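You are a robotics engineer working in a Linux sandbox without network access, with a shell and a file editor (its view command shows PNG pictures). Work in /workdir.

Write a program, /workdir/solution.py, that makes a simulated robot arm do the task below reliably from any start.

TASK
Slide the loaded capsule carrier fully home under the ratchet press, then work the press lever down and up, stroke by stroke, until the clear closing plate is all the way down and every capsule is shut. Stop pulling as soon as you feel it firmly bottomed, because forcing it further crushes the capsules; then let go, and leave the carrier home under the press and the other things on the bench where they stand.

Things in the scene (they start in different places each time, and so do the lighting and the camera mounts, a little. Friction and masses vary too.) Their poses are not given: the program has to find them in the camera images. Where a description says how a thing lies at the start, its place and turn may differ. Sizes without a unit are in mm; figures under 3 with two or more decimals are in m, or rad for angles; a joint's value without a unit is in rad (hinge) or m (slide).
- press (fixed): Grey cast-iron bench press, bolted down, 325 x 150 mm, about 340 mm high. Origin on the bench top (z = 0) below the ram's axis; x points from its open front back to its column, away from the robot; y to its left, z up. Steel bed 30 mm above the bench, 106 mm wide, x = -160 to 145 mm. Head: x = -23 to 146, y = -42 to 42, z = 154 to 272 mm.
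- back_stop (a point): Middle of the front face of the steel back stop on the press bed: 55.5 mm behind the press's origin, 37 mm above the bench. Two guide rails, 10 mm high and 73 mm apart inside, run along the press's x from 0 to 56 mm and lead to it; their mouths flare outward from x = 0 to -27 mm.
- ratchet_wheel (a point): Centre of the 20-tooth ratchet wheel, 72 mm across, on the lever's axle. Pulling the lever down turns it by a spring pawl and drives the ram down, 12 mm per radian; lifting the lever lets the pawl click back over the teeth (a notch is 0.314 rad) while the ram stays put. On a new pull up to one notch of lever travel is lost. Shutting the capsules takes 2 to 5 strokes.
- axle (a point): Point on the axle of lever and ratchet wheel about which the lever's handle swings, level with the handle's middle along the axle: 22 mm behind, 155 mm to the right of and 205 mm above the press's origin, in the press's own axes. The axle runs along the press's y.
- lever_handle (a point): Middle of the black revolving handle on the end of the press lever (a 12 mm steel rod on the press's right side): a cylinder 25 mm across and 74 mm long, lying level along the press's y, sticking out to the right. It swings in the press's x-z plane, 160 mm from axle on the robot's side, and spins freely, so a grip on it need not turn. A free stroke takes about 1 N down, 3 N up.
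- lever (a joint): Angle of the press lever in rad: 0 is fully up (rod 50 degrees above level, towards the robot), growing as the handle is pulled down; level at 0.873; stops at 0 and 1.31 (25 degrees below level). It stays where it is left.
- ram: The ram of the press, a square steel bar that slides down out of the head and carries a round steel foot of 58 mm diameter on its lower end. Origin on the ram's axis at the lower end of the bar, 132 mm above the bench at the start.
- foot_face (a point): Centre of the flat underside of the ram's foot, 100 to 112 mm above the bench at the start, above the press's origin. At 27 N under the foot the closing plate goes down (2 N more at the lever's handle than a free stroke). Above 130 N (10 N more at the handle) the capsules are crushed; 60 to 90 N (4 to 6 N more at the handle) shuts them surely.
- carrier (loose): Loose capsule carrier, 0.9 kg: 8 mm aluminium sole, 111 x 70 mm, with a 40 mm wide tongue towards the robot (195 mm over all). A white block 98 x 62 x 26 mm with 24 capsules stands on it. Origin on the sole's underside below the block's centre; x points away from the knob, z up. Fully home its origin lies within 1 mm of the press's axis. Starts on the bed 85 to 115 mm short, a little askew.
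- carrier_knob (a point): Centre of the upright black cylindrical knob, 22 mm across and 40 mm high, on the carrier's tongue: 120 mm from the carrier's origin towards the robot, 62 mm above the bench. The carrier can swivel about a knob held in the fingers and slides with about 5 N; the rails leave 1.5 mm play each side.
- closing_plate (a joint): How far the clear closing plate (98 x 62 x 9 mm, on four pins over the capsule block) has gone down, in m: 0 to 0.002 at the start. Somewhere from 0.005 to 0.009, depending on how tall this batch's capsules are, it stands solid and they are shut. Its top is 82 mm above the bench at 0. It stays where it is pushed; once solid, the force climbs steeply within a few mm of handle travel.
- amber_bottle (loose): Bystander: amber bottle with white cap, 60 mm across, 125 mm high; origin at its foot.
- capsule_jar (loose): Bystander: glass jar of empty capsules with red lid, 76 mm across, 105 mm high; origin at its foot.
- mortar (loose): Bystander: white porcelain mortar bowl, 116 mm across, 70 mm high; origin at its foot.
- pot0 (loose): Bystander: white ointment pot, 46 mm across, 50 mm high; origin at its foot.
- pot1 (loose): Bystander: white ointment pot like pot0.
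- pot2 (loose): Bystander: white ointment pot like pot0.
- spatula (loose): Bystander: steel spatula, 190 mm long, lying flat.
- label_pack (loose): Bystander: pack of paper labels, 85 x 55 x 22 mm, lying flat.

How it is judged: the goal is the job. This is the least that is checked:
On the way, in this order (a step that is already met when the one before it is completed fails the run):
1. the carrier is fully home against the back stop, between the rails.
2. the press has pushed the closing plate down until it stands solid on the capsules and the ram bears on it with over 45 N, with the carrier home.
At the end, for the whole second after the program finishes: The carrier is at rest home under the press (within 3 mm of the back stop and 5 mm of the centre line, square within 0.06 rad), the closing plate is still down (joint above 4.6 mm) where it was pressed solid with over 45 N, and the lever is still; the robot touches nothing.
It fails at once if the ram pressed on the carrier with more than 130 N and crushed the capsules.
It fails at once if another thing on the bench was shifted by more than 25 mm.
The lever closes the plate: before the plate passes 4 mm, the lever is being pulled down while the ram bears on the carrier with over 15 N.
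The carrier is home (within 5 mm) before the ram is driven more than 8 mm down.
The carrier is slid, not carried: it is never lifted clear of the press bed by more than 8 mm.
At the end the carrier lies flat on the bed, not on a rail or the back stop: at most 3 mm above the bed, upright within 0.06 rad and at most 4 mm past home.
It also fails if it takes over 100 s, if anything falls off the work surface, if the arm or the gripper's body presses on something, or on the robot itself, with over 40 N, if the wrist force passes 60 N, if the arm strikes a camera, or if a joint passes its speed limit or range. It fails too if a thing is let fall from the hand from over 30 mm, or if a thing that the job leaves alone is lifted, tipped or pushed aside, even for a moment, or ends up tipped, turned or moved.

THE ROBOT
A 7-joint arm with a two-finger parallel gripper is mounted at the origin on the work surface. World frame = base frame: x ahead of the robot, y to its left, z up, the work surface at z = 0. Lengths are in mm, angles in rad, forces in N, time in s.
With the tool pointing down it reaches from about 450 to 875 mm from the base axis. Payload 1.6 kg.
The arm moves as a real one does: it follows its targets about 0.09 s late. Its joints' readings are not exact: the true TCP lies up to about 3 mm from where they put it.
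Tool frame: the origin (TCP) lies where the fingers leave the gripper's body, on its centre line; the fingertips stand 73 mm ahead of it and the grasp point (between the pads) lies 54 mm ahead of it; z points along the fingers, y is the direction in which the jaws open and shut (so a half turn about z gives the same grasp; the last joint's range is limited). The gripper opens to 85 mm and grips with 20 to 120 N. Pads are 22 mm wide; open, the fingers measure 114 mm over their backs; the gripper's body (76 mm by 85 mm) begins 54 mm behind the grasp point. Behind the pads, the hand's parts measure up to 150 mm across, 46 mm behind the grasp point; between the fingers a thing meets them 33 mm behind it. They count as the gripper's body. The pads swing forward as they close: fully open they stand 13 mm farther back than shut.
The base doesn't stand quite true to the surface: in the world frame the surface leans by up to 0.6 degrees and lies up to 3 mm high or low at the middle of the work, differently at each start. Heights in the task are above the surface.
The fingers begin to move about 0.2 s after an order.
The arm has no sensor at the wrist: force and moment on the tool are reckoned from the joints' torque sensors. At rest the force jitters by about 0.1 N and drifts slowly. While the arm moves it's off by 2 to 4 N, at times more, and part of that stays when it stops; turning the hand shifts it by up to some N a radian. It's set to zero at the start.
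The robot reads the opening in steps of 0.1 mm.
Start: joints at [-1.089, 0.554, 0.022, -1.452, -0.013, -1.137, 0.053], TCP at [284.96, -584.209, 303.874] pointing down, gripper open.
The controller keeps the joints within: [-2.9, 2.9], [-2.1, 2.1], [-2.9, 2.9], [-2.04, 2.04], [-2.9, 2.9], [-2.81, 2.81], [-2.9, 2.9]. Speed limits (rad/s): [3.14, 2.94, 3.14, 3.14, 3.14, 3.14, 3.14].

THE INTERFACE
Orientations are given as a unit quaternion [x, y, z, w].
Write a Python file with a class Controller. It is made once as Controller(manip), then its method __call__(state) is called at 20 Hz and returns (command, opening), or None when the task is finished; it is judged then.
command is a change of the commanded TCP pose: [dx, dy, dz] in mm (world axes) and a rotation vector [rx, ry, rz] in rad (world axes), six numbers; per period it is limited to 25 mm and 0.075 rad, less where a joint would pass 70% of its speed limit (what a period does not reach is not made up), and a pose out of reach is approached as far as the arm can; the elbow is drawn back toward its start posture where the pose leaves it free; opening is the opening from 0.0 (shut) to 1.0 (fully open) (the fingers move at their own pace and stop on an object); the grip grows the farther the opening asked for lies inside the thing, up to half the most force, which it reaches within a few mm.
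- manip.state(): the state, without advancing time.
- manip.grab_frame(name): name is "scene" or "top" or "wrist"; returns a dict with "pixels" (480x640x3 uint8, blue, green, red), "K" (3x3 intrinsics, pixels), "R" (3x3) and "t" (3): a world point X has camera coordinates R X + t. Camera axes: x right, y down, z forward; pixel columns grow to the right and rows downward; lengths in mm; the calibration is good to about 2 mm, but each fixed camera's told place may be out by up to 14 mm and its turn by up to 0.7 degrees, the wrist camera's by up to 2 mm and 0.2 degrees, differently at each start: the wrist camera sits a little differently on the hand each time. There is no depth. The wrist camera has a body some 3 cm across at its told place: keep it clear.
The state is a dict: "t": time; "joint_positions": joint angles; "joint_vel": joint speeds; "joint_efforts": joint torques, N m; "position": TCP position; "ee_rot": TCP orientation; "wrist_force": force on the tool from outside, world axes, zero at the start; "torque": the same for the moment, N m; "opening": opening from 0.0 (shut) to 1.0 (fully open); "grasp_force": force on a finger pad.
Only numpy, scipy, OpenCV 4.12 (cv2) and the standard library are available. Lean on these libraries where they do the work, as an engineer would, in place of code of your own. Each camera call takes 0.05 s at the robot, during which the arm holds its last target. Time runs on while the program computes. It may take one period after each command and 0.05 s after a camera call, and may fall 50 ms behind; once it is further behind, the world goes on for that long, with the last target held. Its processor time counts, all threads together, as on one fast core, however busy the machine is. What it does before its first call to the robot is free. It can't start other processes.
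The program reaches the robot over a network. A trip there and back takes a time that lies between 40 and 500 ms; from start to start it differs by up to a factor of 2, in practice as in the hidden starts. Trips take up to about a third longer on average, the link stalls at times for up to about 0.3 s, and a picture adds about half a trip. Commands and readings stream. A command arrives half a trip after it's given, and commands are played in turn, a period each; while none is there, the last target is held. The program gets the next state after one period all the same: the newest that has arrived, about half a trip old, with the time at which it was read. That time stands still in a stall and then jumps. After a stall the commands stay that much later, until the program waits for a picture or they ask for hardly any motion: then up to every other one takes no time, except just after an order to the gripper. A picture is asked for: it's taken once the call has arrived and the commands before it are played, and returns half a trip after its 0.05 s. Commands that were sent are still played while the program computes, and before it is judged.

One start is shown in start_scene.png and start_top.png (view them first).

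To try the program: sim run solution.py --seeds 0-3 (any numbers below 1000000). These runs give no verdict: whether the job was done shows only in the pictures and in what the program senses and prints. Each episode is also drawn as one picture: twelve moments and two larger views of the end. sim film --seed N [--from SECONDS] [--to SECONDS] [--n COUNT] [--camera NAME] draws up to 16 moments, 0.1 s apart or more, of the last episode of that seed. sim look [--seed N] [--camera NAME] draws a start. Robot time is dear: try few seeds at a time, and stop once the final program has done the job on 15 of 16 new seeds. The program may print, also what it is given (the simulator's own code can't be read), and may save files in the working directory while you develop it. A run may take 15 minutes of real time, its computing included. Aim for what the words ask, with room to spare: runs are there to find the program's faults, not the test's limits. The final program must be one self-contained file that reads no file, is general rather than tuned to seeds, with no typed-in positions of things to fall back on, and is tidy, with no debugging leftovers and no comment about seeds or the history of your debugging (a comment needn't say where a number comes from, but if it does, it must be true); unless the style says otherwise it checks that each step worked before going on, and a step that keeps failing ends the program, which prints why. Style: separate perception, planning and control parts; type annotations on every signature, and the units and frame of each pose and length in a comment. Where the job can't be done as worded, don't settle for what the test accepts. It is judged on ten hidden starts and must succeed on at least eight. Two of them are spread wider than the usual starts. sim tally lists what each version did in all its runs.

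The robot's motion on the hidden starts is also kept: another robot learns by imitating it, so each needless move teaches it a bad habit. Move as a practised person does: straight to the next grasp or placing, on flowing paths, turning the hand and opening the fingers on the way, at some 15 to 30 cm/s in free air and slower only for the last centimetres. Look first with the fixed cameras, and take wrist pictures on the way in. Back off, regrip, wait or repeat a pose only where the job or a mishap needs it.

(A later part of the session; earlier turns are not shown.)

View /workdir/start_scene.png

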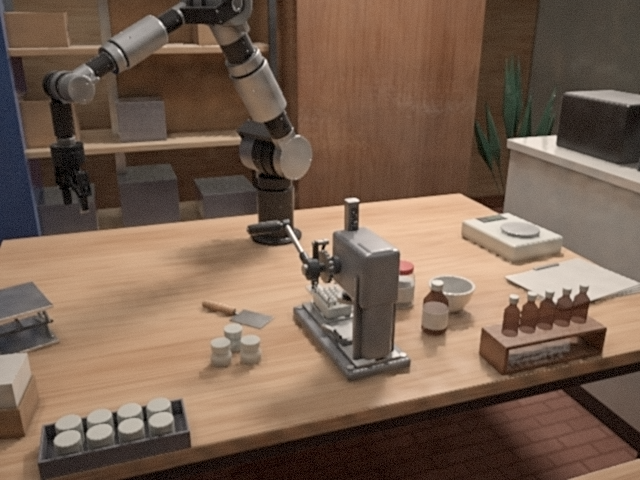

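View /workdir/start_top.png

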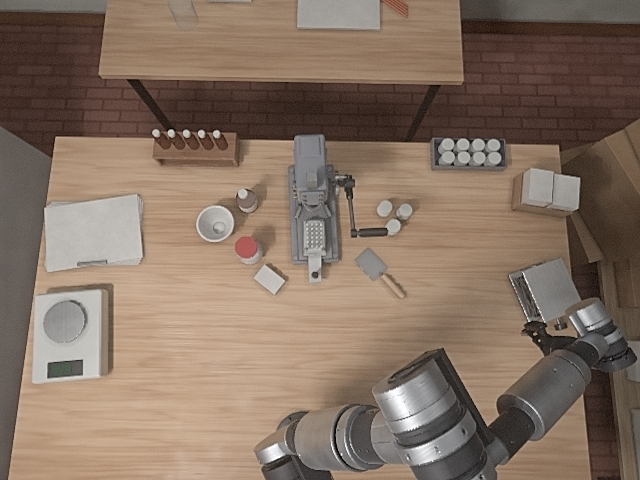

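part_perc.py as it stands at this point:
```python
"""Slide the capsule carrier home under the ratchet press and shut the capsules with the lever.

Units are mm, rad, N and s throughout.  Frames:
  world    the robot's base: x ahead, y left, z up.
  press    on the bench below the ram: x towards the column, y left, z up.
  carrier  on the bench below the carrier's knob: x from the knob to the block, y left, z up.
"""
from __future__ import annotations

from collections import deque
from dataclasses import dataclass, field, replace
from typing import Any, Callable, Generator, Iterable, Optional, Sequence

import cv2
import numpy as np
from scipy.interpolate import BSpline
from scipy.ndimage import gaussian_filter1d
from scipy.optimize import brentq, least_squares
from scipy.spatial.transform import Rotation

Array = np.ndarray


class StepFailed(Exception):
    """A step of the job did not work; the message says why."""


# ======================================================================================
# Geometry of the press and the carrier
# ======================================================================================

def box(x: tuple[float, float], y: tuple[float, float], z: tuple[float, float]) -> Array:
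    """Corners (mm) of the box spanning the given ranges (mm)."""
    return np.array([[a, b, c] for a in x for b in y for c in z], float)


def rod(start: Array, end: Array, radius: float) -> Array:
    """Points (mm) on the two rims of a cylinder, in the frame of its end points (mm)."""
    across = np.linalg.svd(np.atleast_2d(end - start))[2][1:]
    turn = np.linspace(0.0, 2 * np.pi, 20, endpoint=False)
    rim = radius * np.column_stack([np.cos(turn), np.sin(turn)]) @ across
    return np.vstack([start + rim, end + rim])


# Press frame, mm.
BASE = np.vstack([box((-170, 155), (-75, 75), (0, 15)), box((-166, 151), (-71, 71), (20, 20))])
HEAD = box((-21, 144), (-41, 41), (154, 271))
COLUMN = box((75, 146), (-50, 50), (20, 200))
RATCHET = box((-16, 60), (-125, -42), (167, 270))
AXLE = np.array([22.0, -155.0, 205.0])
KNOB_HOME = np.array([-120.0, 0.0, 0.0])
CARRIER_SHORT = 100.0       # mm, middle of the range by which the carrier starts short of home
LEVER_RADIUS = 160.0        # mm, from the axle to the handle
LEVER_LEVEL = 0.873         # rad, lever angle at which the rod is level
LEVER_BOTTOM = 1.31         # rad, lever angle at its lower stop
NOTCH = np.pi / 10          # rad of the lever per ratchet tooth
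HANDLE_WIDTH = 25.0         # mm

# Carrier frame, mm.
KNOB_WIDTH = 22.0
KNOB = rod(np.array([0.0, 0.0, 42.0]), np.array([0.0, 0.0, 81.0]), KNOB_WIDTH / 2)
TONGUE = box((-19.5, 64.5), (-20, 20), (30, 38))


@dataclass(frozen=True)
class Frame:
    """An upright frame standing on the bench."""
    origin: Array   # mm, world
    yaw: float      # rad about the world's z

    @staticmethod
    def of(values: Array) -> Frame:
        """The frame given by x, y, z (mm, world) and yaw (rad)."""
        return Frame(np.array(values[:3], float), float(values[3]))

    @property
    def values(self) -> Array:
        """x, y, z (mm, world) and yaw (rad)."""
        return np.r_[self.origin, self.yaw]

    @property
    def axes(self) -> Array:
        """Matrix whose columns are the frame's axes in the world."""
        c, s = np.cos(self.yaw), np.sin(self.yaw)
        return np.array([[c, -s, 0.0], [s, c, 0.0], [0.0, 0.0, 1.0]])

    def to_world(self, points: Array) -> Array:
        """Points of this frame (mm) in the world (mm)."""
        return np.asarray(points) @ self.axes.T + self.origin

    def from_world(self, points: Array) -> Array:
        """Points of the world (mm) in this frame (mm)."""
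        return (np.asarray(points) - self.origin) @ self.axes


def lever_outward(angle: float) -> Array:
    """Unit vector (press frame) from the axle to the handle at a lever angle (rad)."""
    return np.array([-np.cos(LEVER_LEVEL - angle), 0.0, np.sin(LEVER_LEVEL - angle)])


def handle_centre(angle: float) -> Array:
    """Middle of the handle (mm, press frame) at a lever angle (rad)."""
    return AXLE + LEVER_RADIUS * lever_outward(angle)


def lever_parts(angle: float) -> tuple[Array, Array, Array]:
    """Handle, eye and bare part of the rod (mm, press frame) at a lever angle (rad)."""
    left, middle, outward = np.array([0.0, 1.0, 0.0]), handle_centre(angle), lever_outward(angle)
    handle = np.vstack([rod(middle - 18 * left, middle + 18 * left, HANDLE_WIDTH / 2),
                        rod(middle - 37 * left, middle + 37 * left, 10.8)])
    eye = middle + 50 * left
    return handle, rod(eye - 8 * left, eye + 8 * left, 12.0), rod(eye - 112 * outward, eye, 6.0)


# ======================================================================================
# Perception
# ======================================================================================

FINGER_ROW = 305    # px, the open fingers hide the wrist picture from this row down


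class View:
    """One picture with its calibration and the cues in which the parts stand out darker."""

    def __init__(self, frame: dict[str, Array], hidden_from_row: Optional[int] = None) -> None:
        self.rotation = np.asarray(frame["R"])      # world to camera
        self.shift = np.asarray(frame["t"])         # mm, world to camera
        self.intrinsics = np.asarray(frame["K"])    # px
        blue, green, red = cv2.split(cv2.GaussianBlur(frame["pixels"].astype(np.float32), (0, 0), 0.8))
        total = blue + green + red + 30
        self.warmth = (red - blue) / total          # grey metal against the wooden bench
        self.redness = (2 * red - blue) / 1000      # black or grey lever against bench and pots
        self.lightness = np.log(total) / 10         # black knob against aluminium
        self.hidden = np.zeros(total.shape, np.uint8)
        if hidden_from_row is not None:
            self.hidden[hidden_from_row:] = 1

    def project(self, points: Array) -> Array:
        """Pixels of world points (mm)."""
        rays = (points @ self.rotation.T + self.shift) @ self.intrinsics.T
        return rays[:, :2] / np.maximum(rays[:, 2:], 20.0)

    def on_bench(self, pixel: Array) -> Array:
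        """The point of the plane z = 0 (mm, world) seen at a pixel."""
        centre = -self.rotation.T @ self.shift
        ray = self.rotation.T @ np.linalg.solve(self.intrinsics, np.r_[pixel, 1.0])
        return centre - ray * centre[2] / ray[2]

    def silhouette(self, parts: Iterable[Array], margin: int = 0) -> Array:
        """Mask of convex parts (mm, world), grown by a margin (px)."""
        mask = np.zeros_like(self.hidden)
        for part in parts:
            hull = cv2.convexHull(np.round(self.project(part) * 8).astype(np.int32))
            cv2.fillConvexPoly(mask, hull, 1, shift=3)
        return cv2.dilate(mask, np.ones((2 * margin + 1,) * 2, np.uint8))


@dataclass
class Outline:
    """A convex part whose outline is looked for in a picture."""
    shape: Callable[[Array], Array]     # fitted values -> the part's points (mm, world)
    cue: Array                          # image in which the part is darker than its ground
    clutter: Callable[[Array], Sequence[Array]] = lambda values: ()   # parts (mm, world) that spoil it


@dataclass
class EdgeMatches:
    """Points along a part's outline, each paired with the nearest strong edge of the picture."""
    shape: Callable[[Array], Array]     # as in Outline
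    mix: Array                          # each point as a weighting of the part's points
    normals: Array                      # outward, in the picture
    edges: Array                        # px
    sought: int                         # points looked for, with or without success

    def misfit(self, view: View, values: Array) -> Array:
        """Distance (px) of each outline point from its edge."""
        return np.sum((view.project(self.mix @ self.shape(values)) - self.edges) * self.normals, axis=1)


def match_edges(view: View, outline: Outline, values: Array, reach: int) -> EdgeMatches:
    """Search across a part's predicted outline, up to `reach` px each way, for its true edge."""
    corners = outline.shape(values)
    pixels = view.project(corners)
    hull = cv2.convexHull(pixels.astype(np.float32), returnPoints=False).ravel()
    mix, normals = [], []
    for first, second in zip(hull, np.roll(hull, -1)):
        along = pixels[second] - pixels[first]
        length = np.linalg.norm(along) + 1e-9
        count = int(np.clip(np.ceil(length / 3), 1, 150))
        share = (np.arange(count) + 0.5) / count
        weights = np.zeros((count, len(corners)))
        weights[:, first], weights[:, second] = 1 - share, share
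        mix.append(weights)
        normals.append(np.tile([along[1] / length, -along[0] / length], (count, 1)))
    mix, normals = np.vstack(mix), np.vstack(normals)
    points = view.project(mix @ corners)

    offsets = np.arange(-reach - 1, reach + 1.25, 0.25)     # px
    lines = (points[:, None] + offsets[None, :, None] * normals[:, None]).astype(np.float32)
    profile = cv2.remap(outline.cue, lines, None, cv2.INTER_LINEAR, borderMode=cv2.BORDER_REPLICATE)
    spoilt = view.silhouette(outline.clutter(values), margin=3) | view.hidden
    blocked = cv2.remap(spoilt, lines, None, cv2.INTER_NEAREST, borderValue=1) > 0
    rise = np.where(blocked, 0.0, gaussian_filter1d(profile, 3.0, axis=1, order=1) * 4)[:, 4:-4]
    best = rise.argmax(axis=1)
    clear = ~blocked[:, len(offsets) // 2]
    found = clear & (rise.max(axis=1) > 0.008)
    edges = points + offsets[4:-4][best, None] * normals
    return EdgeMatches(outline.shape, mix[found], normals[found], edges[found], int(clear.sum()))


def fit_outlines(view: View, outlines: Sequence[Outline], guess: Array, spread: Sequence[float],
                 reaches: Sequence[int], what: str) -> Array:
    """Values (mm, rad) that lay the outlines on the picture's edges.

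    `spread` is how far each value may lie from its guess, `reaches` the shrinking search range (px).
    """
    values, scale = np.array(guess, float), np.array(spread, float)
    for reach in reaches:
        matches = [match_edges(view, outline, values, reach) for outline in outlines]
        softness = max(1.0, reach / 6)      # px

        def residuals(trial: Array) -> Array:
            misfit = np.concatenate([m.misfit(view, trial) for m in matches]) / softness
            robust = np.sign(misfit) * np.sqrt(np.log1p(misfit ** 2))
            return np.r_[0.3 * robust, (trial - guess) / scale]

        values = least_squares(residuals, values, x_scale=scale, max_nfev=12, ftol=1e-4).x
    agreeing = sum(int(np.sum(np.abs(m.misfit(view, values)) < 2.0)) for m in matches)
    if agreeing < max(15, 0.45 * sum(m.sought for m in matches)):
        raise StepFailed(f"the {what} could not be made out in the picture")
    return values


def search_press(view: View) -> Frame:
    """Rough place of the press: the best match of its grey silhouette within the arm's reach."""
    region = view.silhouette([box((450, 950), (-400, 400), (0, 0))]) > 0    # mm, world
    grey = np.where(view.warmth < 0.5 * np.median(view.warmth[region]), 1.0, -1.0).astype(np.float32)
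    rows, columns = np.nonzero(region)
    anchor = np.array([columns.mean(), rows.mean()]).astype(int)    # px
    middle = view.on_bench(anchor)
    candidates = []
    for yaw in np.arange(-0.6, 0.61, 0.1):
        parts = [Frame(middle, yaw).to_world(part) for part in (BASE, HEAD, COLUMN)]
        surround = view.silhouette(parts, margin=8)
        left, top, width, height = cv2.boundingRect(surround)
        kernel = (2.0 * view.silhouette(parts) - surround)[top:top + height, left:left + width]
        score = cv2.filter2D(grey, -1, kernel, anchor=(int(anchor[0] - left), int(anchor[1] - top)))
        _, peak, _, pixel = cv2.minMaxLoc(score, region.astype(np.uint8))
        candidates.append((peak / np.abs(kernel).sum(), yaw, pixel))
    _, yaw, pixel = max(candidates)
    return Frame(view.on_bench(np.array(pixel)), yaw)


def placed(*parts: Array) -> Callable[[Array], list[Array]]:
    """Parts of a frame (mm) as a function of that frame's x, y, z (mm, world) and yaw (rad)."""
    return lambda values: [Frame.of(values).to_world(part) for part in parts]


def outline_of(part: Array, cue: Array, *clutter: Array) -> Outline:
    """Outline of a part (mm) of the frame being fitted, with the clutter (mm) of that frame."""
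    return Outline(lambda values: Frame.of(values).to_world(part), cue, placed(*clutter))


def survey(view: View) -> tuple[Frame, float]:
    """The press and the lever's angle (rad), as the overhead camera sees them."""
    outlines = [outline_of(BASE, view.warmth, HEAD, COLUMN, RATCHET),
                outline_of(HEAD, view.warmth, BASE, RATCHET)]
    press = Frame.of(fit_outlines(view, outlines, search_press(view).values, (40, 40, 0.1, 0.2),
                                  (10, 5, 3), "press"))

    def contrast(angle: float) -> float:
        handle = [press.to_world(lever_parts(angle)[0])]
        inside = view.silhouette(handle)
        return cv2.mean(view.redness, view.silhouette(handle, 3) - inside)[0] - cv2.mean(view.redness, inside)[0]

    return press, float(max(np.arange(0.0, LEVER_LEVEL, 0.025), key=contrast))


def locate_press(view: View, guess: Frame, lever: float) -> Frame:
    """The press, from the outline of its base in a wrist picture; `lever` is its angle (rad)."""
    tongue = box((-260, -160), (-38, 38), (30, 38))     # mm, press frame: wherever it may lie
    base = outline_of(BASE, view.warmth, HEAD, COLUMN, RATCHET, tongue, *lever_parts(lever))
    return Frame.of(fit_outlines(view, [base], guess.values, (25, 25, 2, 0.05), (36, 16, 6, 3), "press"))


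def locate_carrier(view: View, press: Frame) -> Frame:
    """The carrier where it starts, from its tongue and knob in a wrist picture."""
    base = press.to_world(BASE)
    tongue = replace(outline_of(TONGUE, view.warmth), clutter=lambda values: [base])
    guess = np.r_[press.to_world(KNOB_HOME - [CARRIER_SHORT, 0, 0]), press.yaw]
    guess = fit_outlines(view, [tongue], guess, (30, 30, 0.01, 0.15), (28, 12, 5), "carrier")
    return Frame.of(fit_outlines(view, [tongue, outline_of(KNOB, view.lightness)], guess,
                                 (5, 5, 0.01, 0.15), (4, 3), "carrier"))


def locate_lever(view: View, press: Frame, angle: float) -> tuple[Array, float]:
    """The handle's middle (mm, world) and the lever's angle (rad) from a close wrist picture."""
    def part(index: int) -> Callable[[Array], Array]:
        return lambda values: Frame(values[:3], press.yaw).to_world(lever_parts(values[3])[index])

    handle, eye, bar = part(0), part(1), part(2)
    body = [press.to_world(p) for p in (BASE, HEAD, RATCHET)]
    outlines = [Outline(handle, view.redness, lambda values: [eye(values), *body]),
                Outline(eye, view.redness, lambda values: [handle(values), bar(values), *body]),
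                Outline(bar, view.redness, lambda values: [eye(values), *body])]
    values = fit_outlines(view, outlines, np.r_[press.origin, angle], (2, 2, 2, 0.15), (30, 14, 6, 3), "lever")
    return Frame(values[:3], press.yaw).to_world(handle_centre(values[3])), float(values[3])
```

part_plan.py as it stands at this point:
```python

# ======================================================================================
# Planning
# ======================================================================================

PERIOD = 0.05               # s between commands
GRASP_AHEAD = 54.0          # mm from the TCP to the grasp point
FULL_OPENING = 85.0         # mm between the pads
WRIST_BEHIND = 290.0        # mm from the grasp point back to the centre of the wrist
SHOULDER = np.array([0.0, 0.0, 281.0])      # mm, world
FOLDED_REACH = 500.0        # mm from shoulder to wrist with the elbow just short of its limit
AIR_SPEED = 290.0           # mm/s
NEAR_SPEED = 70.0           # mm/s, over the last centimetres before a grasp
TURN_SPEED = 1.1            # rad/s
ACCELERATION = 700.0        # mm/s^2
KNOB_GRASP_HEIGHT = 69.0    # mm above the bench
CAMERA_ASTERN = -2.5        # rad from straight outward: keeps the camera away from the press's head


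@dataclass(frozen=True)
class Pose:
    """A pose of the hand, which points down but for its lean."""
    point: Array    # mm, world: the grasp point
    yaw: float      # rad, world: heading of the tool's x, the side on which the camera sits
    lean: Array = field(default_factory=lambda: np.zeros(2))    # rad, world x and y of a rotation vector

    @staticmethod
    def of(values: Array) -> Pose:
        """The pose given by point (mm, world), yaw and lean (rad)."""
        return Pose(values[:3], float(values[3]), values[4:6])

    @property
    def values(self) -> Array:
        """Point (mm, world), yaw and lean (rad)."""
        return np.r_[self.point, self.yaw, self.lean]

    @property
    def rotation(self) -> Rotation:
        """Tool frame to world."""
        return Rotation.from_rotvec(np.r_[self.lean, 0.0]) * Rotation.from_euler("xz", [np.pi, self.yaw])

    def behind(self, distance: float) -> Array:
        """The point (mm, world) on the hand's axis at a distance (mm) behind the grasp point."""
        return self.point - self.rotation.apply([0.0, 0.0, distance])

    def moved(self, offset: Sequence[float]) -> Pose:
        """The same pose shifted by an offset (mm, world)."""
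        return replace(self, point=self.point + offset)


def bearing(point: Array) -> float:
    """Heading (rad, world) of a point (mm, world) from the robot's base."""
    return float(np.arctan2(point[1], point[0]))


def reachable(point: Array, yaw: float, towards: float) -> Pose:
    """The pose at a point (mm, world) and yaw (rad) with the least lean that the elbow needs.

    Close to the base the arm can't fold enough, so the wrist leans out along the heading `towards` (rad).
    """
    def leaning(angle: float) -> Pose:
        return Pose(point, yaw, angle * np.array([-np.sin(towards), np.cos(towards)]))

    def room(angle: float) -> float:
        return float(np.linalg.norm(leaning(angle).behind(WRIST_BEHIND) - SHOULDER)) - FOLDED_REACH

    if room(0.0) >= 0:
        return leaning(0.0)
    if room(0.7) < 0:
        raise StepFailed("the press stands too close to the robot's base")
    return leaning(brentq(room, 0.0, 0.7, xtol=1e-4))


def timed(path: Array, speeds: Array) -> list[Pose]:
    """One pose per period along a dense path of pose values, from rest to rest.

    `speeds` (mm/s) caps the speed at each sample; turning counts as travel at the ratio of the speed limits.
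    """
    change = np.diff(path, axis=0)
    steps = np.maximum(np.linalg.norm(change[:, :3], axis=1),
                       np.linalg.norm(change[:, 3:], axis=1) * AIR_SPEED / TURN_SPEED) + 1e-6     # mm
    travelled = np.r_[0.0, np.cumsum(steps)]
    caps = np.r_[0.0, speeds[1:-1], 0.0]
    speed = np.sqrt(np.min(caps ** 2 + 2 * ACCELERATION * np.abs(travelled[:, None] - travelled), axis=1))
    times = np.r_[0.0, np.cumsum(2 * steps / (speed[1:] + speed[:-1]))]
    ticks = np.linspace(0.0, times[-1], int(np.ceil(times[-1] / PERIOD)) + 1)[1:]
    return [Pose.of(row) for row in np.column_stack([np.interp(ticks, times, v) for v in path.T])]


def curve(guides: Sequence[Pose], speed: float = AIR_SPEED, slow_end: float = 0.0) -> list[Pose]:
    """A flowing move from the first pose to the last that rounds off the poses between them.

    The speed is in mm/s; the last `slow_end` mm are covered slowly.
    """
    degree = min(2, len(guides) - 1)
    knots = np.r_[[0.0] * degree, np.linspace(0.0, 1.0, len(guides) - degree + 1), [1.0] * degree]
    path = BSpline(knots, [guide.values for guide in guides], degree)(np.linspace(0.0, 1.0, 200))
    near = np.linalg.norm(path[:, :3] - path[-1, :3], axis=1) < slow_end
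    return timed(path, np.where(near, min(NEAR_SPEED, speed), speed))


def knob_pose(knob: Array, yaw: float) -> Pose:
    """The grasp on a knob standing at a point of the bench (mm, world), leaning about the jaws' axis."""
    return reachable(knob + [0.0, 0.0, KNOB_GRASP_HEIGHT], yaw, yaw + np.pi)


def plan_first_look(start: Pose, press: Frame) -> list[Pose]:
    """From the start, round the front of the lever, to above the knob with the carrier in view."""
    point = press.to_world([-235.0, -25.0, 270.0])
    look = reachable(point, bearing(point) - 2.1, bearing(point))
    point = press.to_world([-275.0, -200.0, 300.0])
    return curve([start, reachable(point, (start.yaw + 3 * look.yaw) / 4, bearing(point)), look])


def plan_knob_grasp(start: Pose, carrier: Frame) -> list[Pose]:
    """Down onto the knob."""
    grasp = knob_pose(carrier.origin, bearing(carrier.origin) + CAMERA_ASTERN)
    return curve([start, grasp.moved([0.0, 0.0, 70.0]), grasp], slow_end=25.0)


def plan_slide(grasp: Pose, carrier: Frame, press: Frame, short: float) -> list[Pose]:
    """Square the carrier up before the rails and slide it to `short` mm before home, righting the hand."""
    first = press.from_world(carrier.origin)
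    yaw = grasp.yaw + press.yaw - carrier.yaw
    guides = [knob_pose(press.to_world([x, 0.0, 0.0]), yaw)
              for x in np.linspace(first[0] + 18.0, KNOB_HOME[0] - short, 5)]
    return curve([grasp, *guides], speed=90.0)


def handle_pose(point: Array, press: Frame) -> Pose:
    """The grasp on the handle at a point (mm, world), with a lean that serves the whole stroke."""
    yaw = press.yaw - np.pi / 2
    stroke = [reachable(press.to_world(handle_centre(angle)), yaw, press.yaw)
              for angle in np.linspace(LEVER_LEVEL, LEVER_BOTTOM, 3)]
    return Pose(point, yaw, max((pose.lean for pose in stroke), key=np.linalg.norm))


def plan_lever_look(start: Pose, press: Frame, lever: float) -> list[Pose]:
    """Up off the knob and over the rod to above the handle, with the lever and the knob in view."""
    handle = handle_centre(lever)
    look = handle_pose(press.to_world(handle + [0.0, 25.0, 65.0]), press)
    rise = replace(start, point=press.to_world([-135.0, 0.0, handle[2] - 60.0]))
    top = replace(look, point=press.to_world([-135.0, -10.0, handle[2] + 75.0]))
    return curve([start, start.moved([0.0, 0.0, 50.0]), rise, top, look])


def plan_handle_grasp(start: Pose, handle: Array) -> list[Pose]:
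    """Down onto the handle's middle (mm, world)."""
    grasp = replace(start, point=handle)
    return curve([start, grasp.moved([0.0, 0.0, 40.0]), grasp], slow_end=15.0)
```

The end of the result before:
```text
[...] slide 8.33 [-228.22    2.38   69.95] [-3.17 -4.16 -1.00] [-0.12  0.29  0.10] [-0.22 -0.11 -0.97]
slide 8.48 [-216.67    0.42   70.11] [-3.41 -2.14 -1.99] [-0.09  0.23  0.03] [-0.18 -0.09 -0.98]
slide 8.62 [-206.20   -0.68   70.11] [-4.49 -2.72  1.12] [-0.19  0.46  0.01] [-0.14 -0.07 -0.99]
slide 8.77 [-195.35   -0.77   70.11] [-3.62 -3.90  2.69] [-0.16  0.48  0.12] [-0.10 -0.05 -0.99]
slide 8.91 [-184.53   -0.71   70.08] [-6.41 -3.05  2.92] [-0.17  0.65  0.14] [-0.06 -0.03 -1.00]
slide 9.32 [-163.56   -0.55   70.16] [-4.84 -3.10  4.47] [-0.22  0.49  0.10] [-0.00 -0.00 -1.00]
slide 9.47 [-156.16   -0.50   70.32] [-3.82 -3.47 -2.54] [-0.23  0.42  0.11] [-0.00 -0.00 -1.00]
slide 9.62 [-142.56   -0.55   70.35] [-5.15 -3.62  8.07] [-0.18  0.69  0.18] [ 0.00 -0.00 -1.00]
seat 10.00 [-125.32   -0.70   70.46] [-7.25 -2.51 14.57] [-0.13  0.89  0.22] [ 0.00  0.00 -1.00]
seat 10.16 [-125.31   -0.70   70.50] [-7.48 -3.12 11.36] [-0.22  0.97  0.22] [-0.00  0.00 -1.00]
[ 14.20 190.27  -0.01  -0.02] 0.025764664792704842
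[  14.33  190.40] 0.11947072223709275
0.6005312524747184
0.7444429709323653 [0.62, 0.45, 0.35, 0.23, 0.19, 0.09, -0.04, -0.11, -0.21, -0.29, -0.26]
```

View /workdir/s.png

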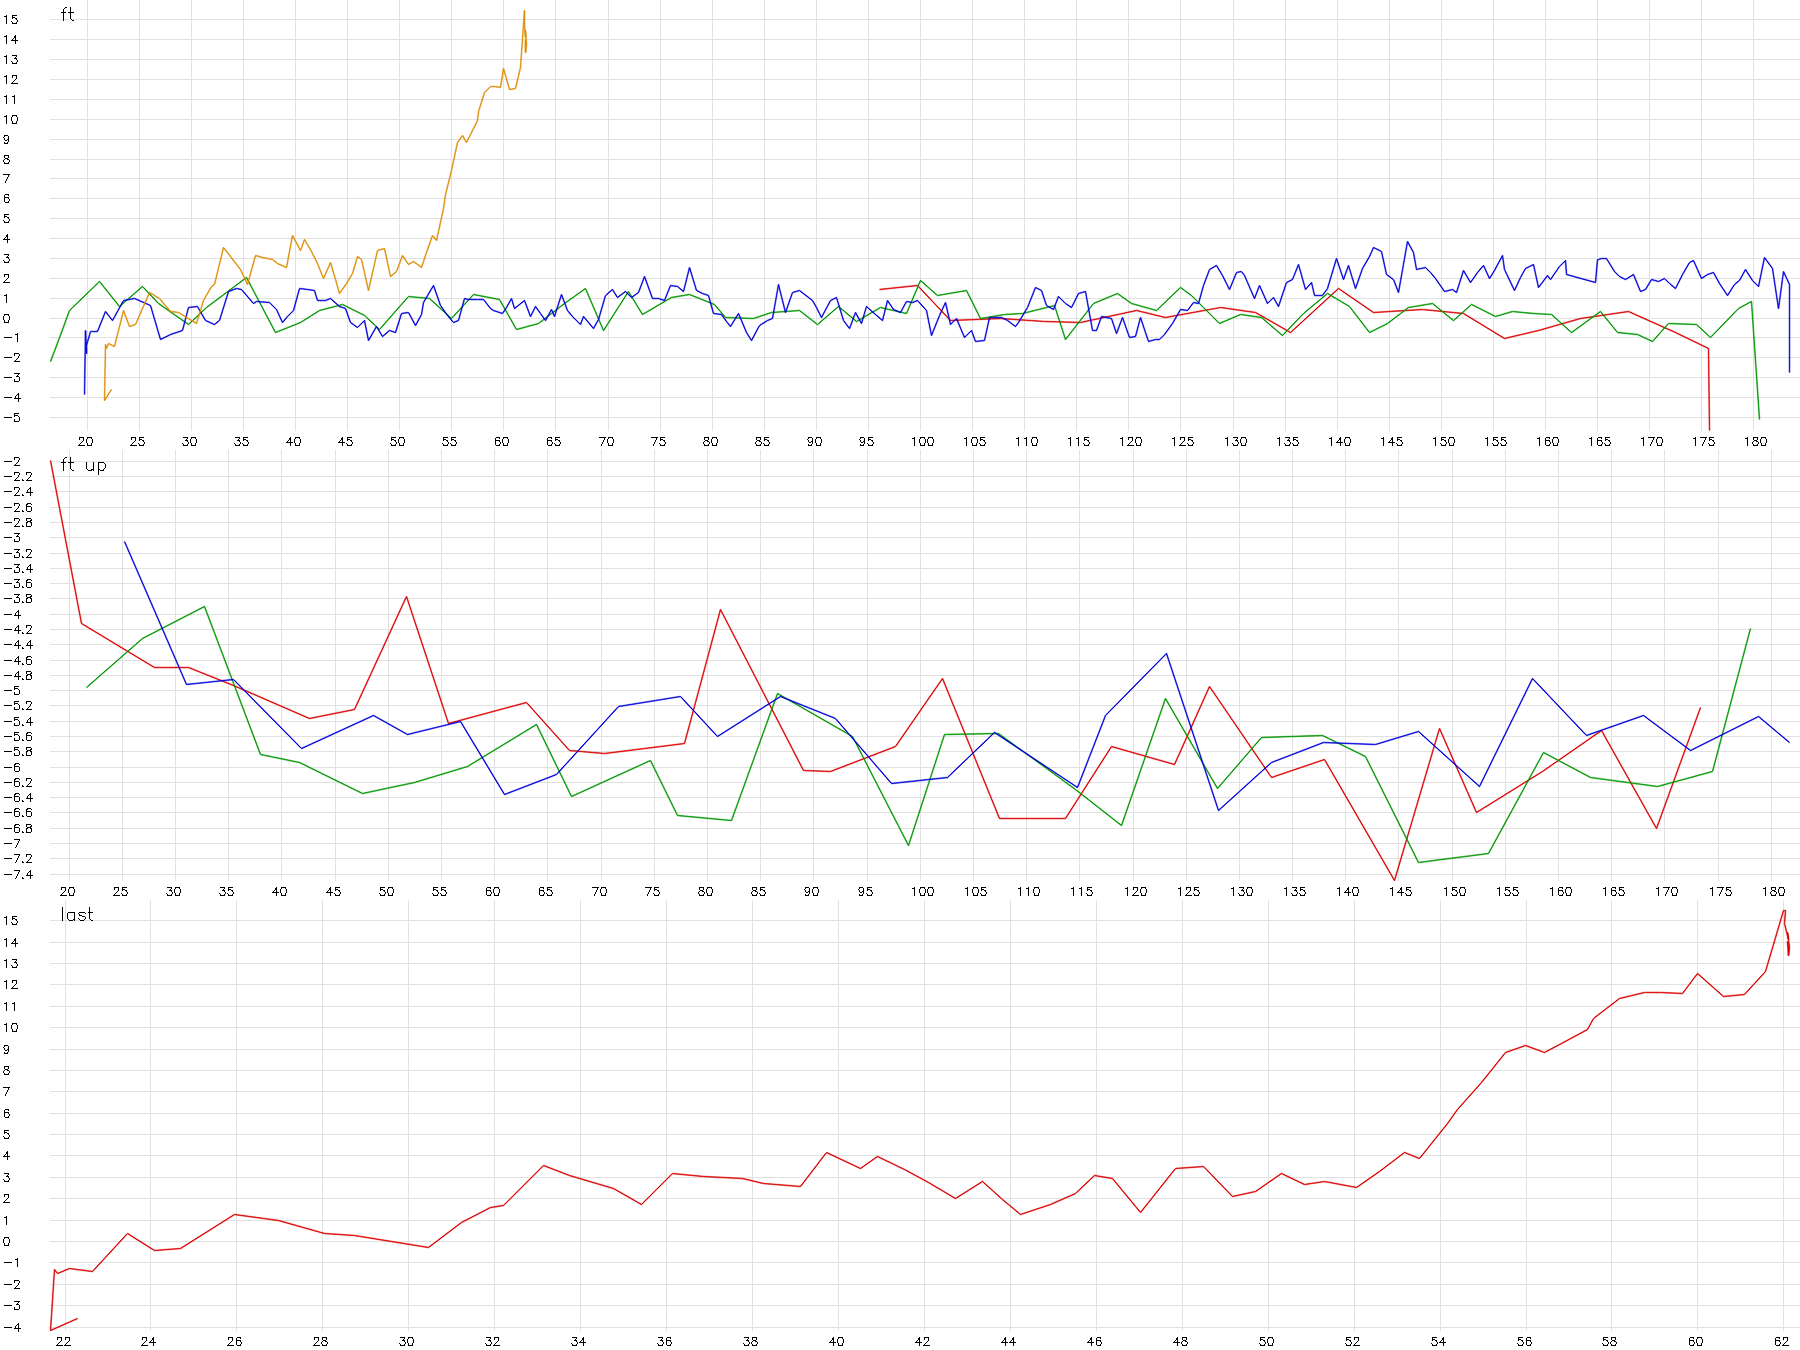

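```bash
cd /workdir; sim film --seed 3 --from 8 --to 10.4 --n 4 --camera scene; f=$(ls -t pics/*.png | head -1); python3 -c "
import cv2;i=cv2.imread('$f');print(i.shape)"; cp $f u.png
```

View /workdir/u.png

```text
picture: /workdir/pics/part_0_3.png
(900, 1200, 3)
```

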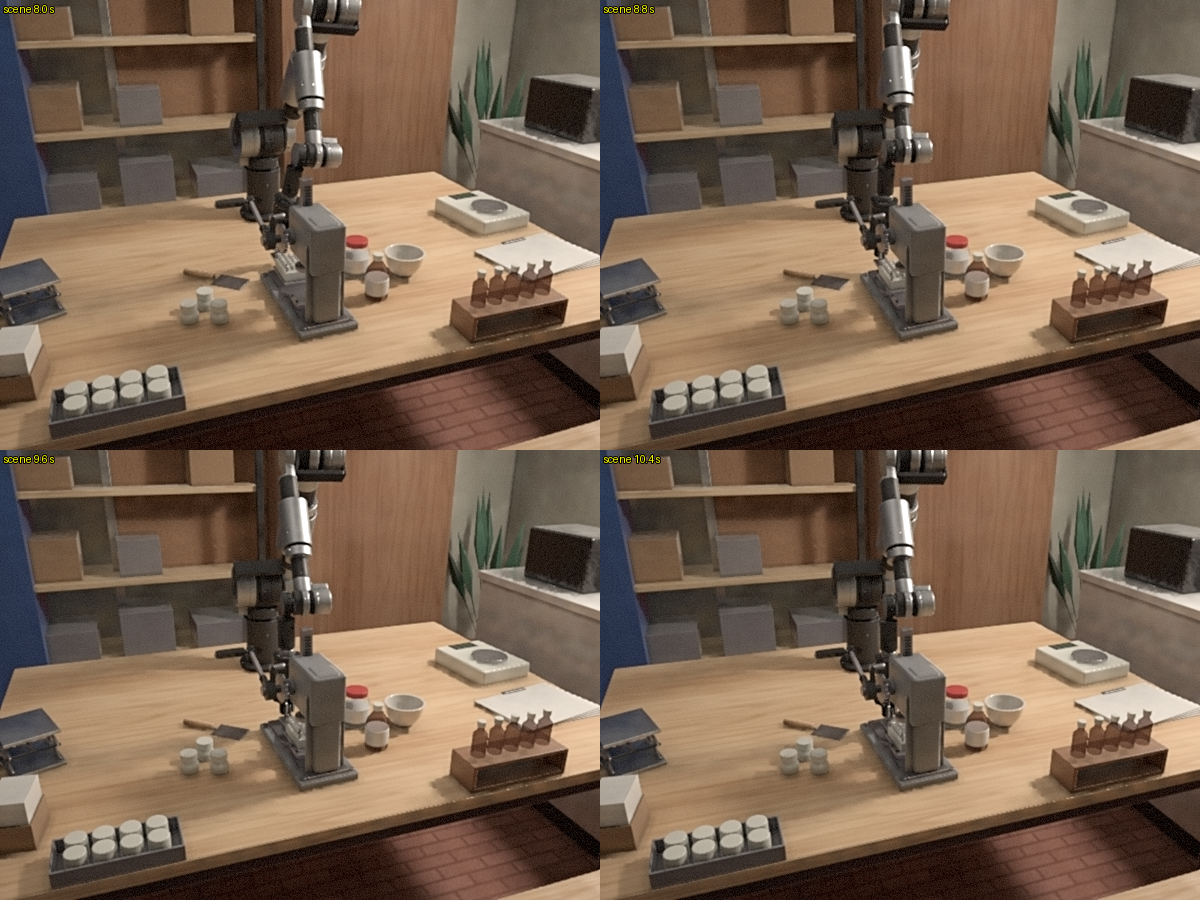

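```bash
cd /workdir; python3 -c "
import cv2,numpy as np;i=cv2.imread('u.png')
O=[cv2.resize(i[y+235:y+325,x+255:x+325],None,fx=7,fy=7,interpolation=cv2.INTER_CUBIC) for y in(0,450) for x in (0,600)]
cv2.imwrite('t.png',np.clip(np.hstack(O)*1.4,0,255).astype(np.uint8))"
```

View /workdir/t.png

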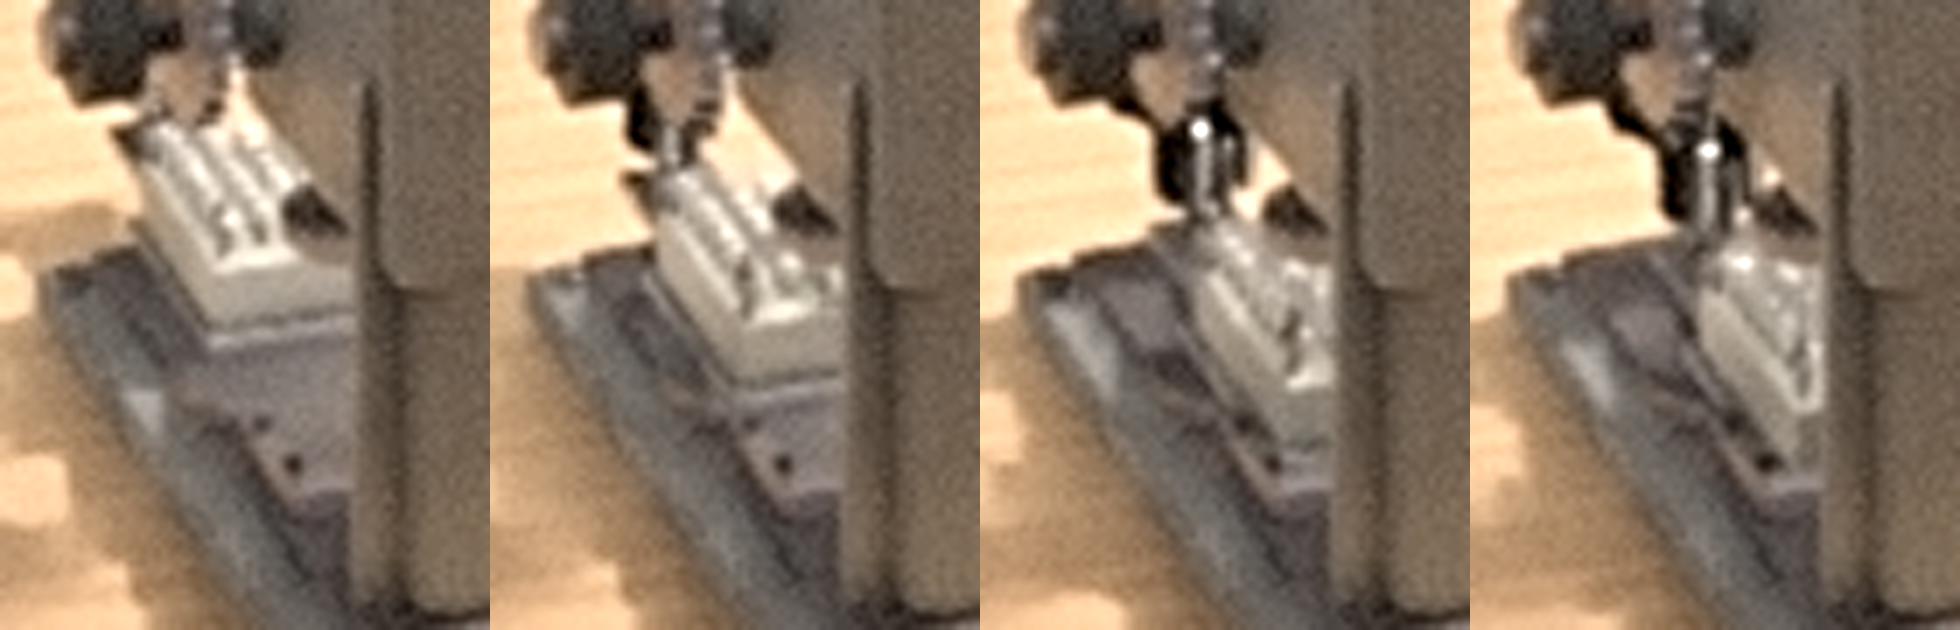

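```bash
cd /workdir; python3 - <<'E'
import re
p=open('part_perc.py').read()
p=p.replace('''FINGER_ROW = 305    # px, the open fingers hide the wrist picture from this row down
''','''# px, the part of the wrist picture that the open fingers may hide.
FINGERS = np.array([[0, 380], [120, 304], [170, 304], [172, 372], [140, 426], [312, 426], [368, 392],
                    [366, 304], [415, 304], [470, 378], [545, 380], [620, 479], [0, 479]], np.int32)
''')
p=p.replace("hidden_from_row: Optional[int] = None","hidden: Optional[Array] = None").replace('''        if hidden_from_row is not None:
            self.hidden[hidden_from_row:] = 1''','''        if hidden is not None:
            cv2.fillPoly(self.hidden, [hidden], 1)''')
p=p.replace("BASE = np.vstack([box((-170, 155), (-75, 75), (0, 15)), box((-166, 151), (-71, 71), (20, 20))])","BASE = np.vstack([box((-170, 155), (-75, 75), (4, 17)), box((-166, 151), (-71, 71), (0, 21))])")
open('part_perc.py','w').write(p)
p=open('part_plan.py').read()
p=p.replace("KNOB_GRASP_HEIGHT = 69.0    # mm above the bench","KNOB_PINCH_HEIGHT = 73.0    # mm above the bench: a short pinch lets the hand tilt without tipping the carrier\nPINCH_AHEAD = 10.0          # mm from the grasp point to the middle of that pinch")
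p=p.replace("FOLDED_REACH = 500.0","FOLDED_REACH = 499.0")
p=p.replace('''def reachable(point: Array, yaw: float, towards: float) -> Pose:''','''def reachable(point: Array, yaw: float, towards: float, ahead: float = 0.0) -> Pose:''')
p=p.replace('''        return Pose(point, yaw, angle * np.array([-np.sin(towards), np.cos(towards)]))''','''        pose = Pose(point, yaw, angle * np.array([-np.sin(towards), np.cos(towards)]))
        return replace(pose, point=pose.behind(ahead))''')
p=p.replace("reachable(knob + [0.0, 0.0, KNOB_GRASP_HEIGHT], yaw, yaw + np.pi)","reachable(knob + [0.0, 0.0, KNOB_PINCH_HEIGHT], yaw, yaw + np.pi, PINCH_AHEAD)")
p=p.replace("slow_end: float = 0.0) -> list[Pose]:","slow_end: float = 0.0,\n          slow_speed: float = NEAR_SPEED) -> list[Pose]:").replace("min(NEAR_SPEED, speed)","slow_speed")
a=p.index('def plan_slide');b=p.index('def handle_pose')
p=p[:a]+'''def plan_slide(grasp: Pose, carrier: Frame, press: Frame) -> list[Pose]:
    """Square the carrier up before the rails and slide it on to just past home, righting the hand."""
    first, last = press.from_world(carrier.origin)[0], KNOB_HOME[0] + SEAT_BEYOND     # mm, press x
    yaw = grasp.yaw + press.yaw - carrier.yaw
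    guides = [knob_pose(press.to_world([x, 0.0, 0.0]), yaw) for x in np.linspace(first, last, 8)[1:]]
    return curve([grasp, *guides], SLIDE_SPEED, SEAT_BEFORE + SEAT_BEYOND, SEAT_SPEED)


'''+p[b:]
p=p.replace("CAMERA_ASTERN =","""SLIDE_SPEED = 110.0         # mm/s
SEAT_SPEED = 14.0           # mm/s, onto the back stop
SEAT_BEFORE = 5.0           # mm before home at which the back stop may be met
SEAT_BEYOND = 10.0          # mm past home by which it must have been met
CAMERA_ASTERN =""")
a=p.index('def plan_lever_look')
p=p[:a]+'''def plan_lever_look(start: Pose, press: Frame, lever: float) -> list[Pose]:
    """Up off the knob and towards the handle, to where lever, foot and knob are all in view."""
    height = handle_centre(lever)[2]
    look = replace(handle_pose(press.to_world([-130.0, -70.0, height + 60.0]), press), yaw=press.yaw - 2.0)
    rise = replace(start, point=press.to_world([-132.0, 0.0, height + 35.0]), yaw=(start.yaw + look.yaw) / 2)
    return curve([start, start.moved([0.0, 0.0, 70.0]), rise, look])


def plan_handle_grasp(start: Pose, handle: Array, press: Frame) -> list[Pose]:
    """Over the rod and down onto the handle's middle (mm, world)."""
    grasp = handle_pose(handle, press)
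    return curve([start, grasp.moved([0.0, 0.0, 65.0]), grasp], slow_end=15.0)

'''
open('part_plan.py','w').write(p)
E
cat > part_ctl.py <<'E'

# ======================================================================================
# Control
# ======================================================================================

Command = tuple[Array, float]
Steps = Generator[Command, None, Any]

class Arm:
    """Streams poses and finger openings to the robot and keeps its latest reading."""

    def __init__(self, manip: Any, state: dict[str, Any]) -> None:
        self.manip = manip
        self.state = state
        self.opening = FULL_OPENING     # mm, as ordered
        self.pose = Pose(self.point, bearing(Rotation.from_quat(state["ee_rot"]).apply([1.0, 0.0, 0.0])))

    @property
    def point(self) -> Array:
        """The grasp point as read (mm, world)."""
        return self.state["position"] + Rotation.from_quat(self.state["ee_rot"]).apply([0.0, 0.0, GRASP_AHEAD])

    @property
    def force(self) -> Array:
        """Force on the hand as read (N, world)."""
        return np.asarray(self.state["wrist_force"])

    @property
    def gap(self) -> float:
        """Distance between the pads as read (mm)."""
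        return self.state["opening"] * FULL_OPENING

    def look(self, camera: str) -> View:
        return View(self.manip.grab_frame(camera), FINGERS if camera == "wrist" else None)

    def step(self, pose: Pose) -> Steps:
        shift = pose.behind(GRASP_AHEAD) - self.pose.behind(GRASP_AHEAD)
        turn = (pose.rotation * self.pose.rotation.inv()).as_rotvec()
        self.pose = pose
        yield np.r_[shift, turn], self.opening / FULL_OPENING

    def hold(self, seconds: float) -> Steps:
        for _ in range(round(seconds / PERIOD)):
            yield from self.step(self.pose)

    def wait_for(self, done: Callable[[], bool], seconds: float) -> Steps:
        for _ in range(round(seconds / PERIOD)):
            if done():
                return True
            yield from self.step(self.pose)
        return done()

    def follow(self, poses: Sequence[Pose]) -> Steps:
        for pose in poses:
            yield from self.step(pose)

    def grasp(self, approach: Sequence[Pose], width: float, squeeze: float) -> Steps:
        self.opening = width + 28.0
        yield from self.follow(approach[:-2])
        self.opening = width - squeeze
        yield from self.follow(approach[-2:])
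        ok = yield from self.wait_for(lambda: self.state["grasp_force"] > 6.0 and self.gap < width + 1.5, 1.5)
        return ok


class Arc:
    def __init__(self, press: Frame, grip: Array, angle: float) -> None:
        self.press = press
        self.expected = press.from_world(grip) - LEVER_RADIUS * lever_outward(angle)
        self.centre = self.expected.copy()
        self.points = []

    def learn(self, point: Array) -> None:
        local = self.press.from_world(point)[::2]
        if self.points and np.linalg.norm(local - self.points[-1]) < 1.0:
            return
        self.points.append(local)
        points = np.array(self.points)

        def residuals(centre: Array) -> Array:
            return np.r_[(np.linalg.norm(points - centre, axis=1) - LEVER_RADIUS) / 0.3,
                         (centre - self.expected[::2]) / 4.0]

        self.centre[::2] = least_squares(residuals, self.centre[::2], method="lm").x

    def polar(self, point: Array) -> tuple[float, float]:
        x, _, z = self.press.from_world(point) - self.centre
        return LEVER_LEVEL - float(np.arctan2(z, -x)), float(np.hypot(x, z))

    def outward(self, angle: float) -> Array:
        return self.press.axes @ lever_outward(angle)

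    def at(self, angle: float, radius: float) -> Array:
        return self.press.to_world(self.centre + radius * lever_outward(angle))


class Lever:
    def __init__(self, arm: Arm, press: Frame, angle: float, rest_force: Array) -> None:
        self.arm = arm
        self.grip = arm.point
        self.sag = arm.point - arm.pose.point
        self.arc = Arc(press, self.grip, angle)
        self.rest_force = rest_force
        self.ease = 0.0
        self.speed = 0.0
        self.free = []

    @property
    def ordered(self) -> float:
        return self.arc.polar(self.arm.pose.point + self.sag)[0]

    @property
    def angle(self) -> float:
        return self.arc.polar(self.arm.point)[0]

    @property
    def load(self) -> float:
        return float((self.arm.force - self.rest_force) @ self.arc.outward(self.angle - np.pi / 2))

    def advance(self, travel: float) -> Steps:
        self.arc.learn(self.arm.point)
        strain = (self.arm.force - self.rest_force) @ self.arc.outward(self.angle)
        self.ease = float(np.clip(self.ease + 0.008 * (strain - np.clip(strain, -2.0, 2.0)), -3.0, 3.0))
        angle, radius = self.arc.polar(self.arm.pose.point + self.sag)
        radius += np.clip(LEVER_RADIUS + self.ease - radius, -0.4, 0.4)
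        yield from self.arm.step(replace(self.arm.pose, point=self.arc.at(angle + travel / LEVER_RADIUS, radius) - self.sag))

    def swing(self, goal: float, top_speed: float, end_speed: float = 0.0) -> Steps:
        way = np.sign(goal - self.ordered)
        begun = self.ordered
        while (left := way * (goal - self.ordered) * LEVER_RADIUS) > 0.05:
            self.speed = min(top_speed, self.speed + 500 * PERIOD, np.sqrt(end_speed ** 2 + 2 * 400 * left))
            yield from self.advance(way * min(left, self.speed * PERIOD))
            if way > 0 and self.angle > begun + 0.05 and self.angle < self.ordered:
                self.free.append(self.load)
        self.speed = end_speed

    def creep(self, last: float) -> Steps:
        log = []
        free = float(np.median(self.free))
        while self.ordered < last:
            s = self.angle * LEVER_RADIUS
            if not log or log[-1][0] != self.arm.state["t"]:
                log.append((self.arm.state["t"], s, self.load))
            a = np.array(log)
            behind = a[(a[:, 1] < s - 4) & (a[:, 1] > s - 18), 2]
            level = max(free + 1.5, np.mean(behind) if len(behind) > 3 else -99)
            excess = a[-3:, 2].mean() - level
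            self.dbg = (level, excess)
            if a[-6:, 2].mean() - level > 3.2:
                print('bottom', s, level - free, excess)
                return True
            room = s + (3.6 - max(excess, 0)) / 1.2 - self.ordered * LEVER_RADIUS
            yield from self.advance(float(np.clip(room * 0.5, 0.0 if excess > 3 else 0.08, 0.45)))
        return False


class Controller:
    def __init__(self, manip: Any) -> None:
        self.manip = manip
        self.arm = None
        self.job = self.run()
        self.tag = ''

    def __call__(self, state: dict[str, Any]) -> Optional[Command]:
        if self.arm is None:
            self.arm = Arm(self.manip, state)
        self.arm.state = state
        try:
            return next(self.job, None)
        except StepFailed as failure:
            print(f"Stopped: {failure}.")
            return None

    def run(self) -> Steps:
        arm = self.arm
        press, angle = survey(arm.look("top")); print(press.values, angle)
        arm.look('scene')
        yield from arm.follow(plan_first_look(arm.pose, press))
        yield from arm.hold(PERIOD)
        view = arm.look("wrist")
        press = locate_press(view, press, angle); self.press = press
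        carrier = locate_carrier(view, press)
        print(press.values, press.from_world(carrier.origin), carrier.yaw - press.yaw)
        self.tag = 'knob'
        ok = yield from arm.grasp(plan_knob_grasp(arm.pose, carrier), KNOB_WIDTH, 0.9)
        print('grasp', ok, arm.gap, arm.state['grasp_force'])
        self.tag = 'slide'
        pushes = []
        for pose in plan_slide(arm.pose, carrier, press):
            yield from arm.step(pose)
            pushes.append(-arm.force @ press.axes[:, 0])
            if len(pushes) > 14 and min(pushes[-2:]) > np.median(pushes[8:]) + 5:
                break
        print('seat', press.from_world(arm.point), press.from_world(arm.pose.point), np.round(pushes[-8:], 1))
        self.tag = 'rel'
        arm.opening = FULL_OPENING
        over = max(0, (arm.pose.point - arm.point) @ press.axes[:, 0] - 1.5)
        for _ in range(4):
            yield from arm.step(arm.pose.moved(-over / 4 * press.axes[:, 0]))
        yield from arm.hold(0.1)
        self.tag = 'up'
        yield from arm.follow(plan_lever_look(arm.pose, press, angle))
        yield from arm.hold(PERIOD)
        view = arm.look("wrist")
        press = locate_press(view, press, angle); print(press.values)
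        handle, angle = locate_lever(view, press, angle); print(angle, press.from_world(handle))
        self.tag = 'handle'
        rest = arm.force
        ok = yield from arm.grasp(plan_handle_grasp(arm.pose, handle, press), HANDLE_WIDTH, 3.0)
        yield from arm.hold(0.1)
        print('grasp', ok, arm.gap, arm.state['grasp_force'], arm.force - rest)
        lever = self.lever = Lever(arm, press, angle, rest)
        notches = 0
        first = True
        while True:
            lo = lever.arc.polar(lever.grip)[0] + (100 - 77) / 12 - notches * NOTCH
            if lo > 0.6:
                need = int(np.ceil((lo - 0.6) / NOTCH))
                n = int(np.ceil(need / np.ceil(need / 3)))
                self.tag = 'down'
                yield from lever.swing(min(1.2, lo - 0.1), 100 if first else 150)
                if first:
                    yield from arm.hold(.3); arm.look('scene'); yield from arm.hold(.05); print('first', lever.arc.polar(lever.grip)[0], lever.angle, lever.arc.centre)
                first = False
            else:
                self.tag = 'down'
                yield from lever.swing(lo, 150, 9)
                self.tag = 'creep'
                if (yield from lever.creep(1.25)):
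                    break
                n = 3
            self.tag = 'lift'
            yield from lever.swing(lever.ordered - n * NOTCH - 0.07, 150)
            notches += n; self.notches = notches
        self.tag = 'end'
        yield from arm.hold(1.0)
        arm.look('scene')
        print('end', notches, lever.arc.polar(lever.grip)[0], lever.angle, lever.load - np.median(lever.free), lever.arc.centre)
        arm.opening = 60
        self.tag = 'off'
        yield from arm.hold(0.35)
        yield from arm.follow(curve([arm.pose, arm.pose.moved([0, 0, 60])]))
E
cat > part_dev.py <<'E'

import pickle,time,os
np.set_printoptions(precision=3,suppress=True)
_Base=Controller
class _Tap:
    def __init__(s,m): s.m=m; s.fr=[]
    def grab_frame(s,n):
        f=s.m.grab_frame(n); s.fr.append(dict(f,name=n)); return f
    def state(s): return s.m.state()
class Controller(_Base):
    def __init__(s,m):
        s.tap=_Tap(m); super().__init__(s.tap); s.L=[]; s.fn='/workdir/data/r_%d'%(time.time()*1000); print(s.fn)
    def __call__(s,st):
        try: r=super().__call__(st)
        except Exception:
            import traceback; traceback.print_exc(); r=None
        lv=getattr(s,'lever',None)
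        s.L.append(dict(st,tag=s.tag,cmd=s.arm.pose.values,notches=getattr(s,'notches',0),lv=None if lv is None else (lv.ordered,lv.angle,lv.load,lv.ease,*getattr(lv,'dbg',(0,0)),*lv.arc.centre)))
        if r is None: pickle.dump(dict(L=s.L,fr=s.tap.fr,press=s.press.values if hasattr(s,'press') else None),open(s.fn+'.pkl','wb'))
        return r
E
cat part_perc.py part_plan.py part_ctl.py part_dev.py > exp.py; sim run exp.py --seeds 0-1
```

```text
seed 0: stopped at 38.93 s: the force at the wrist passed 60 N (38.93 s, 0.17 s of it while the program computed)
  peaks (forces smoothed over 0.04 s; joint_speed as a share of its limit): {'wrist_N': 62.04, 'joint_speed': 0.41}
  printed:
    /workdir/data/r_1799218390993
    [698.003  40.438   0.     -0.205] 0.4
    [692.23   38.917   2.381  -0.191] [-212.841    1.508   -0.   ] 0.03814194477557742
    grasp True 21.371428571428567 9.584068357944489
    seat [-122.289   -0.887   83.092] [-117.462    0.      83.   ] [-6.9 -6.7 -6.8 -6.  -3.9 -2.9 -0.8  1. ]
    [690.674  38.12    2.642  -0.193]
    0.41759205479730727 [-121.582 -154.468  275.32 ]
    grasp True 23.07142857142857 50.461074113845825 [-5.793  0.777  0.739]
    first 0.3960710915735162 1.2045960569576242 [  19.94  -155.586  201.944]
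seed 1: ran (36.99 s, 0.13 s of it while the program computed)
  peaks (forces smoothed over 0.04 s; joint_speed as a share of its limit): {'wrist_N': 12.19, 'joint_speed': 0.39}
  printed:
    /workdir/data/r_1799218390992
    [675.503  55.522  -0.      0.163] 0.42500000000000004
    [693.479  36.465  -3.335   0.182] [-229.481    0.725   -0.   ] -0.014398810360919972
    grasp True 21.371428571428567 10.18194928765297
    seat [-124.196    0.124   83.058] [-119.478    0.      83.   ] [ 8.5  8.7  8.2  7.7 10.9 12.7 14.2 14.8]
    [689.265  34.362  -4.3     0.165]
    0.42630669207232386 [-120.773 -153.774  273.405]
    grasp True 23.07142857142857 49.918840527534485 [-1.654 -1.478  2.954]
    first 0.43676181337832987 1.2066304974577884 [  22.724 -154.304  206.171]
    bottom 196.19719585008357 1.5 3.4298410739547194
    end 6 0.43726559963733613 1.226640054835822 5.167885851191585 [  22.684 -154.304  206.279]
seed 0 drawn, picture: /workdir/pics/film_8_0.png
seed 1 drawn, picture: /workdir/pics/film_8_1.png
2 run
```

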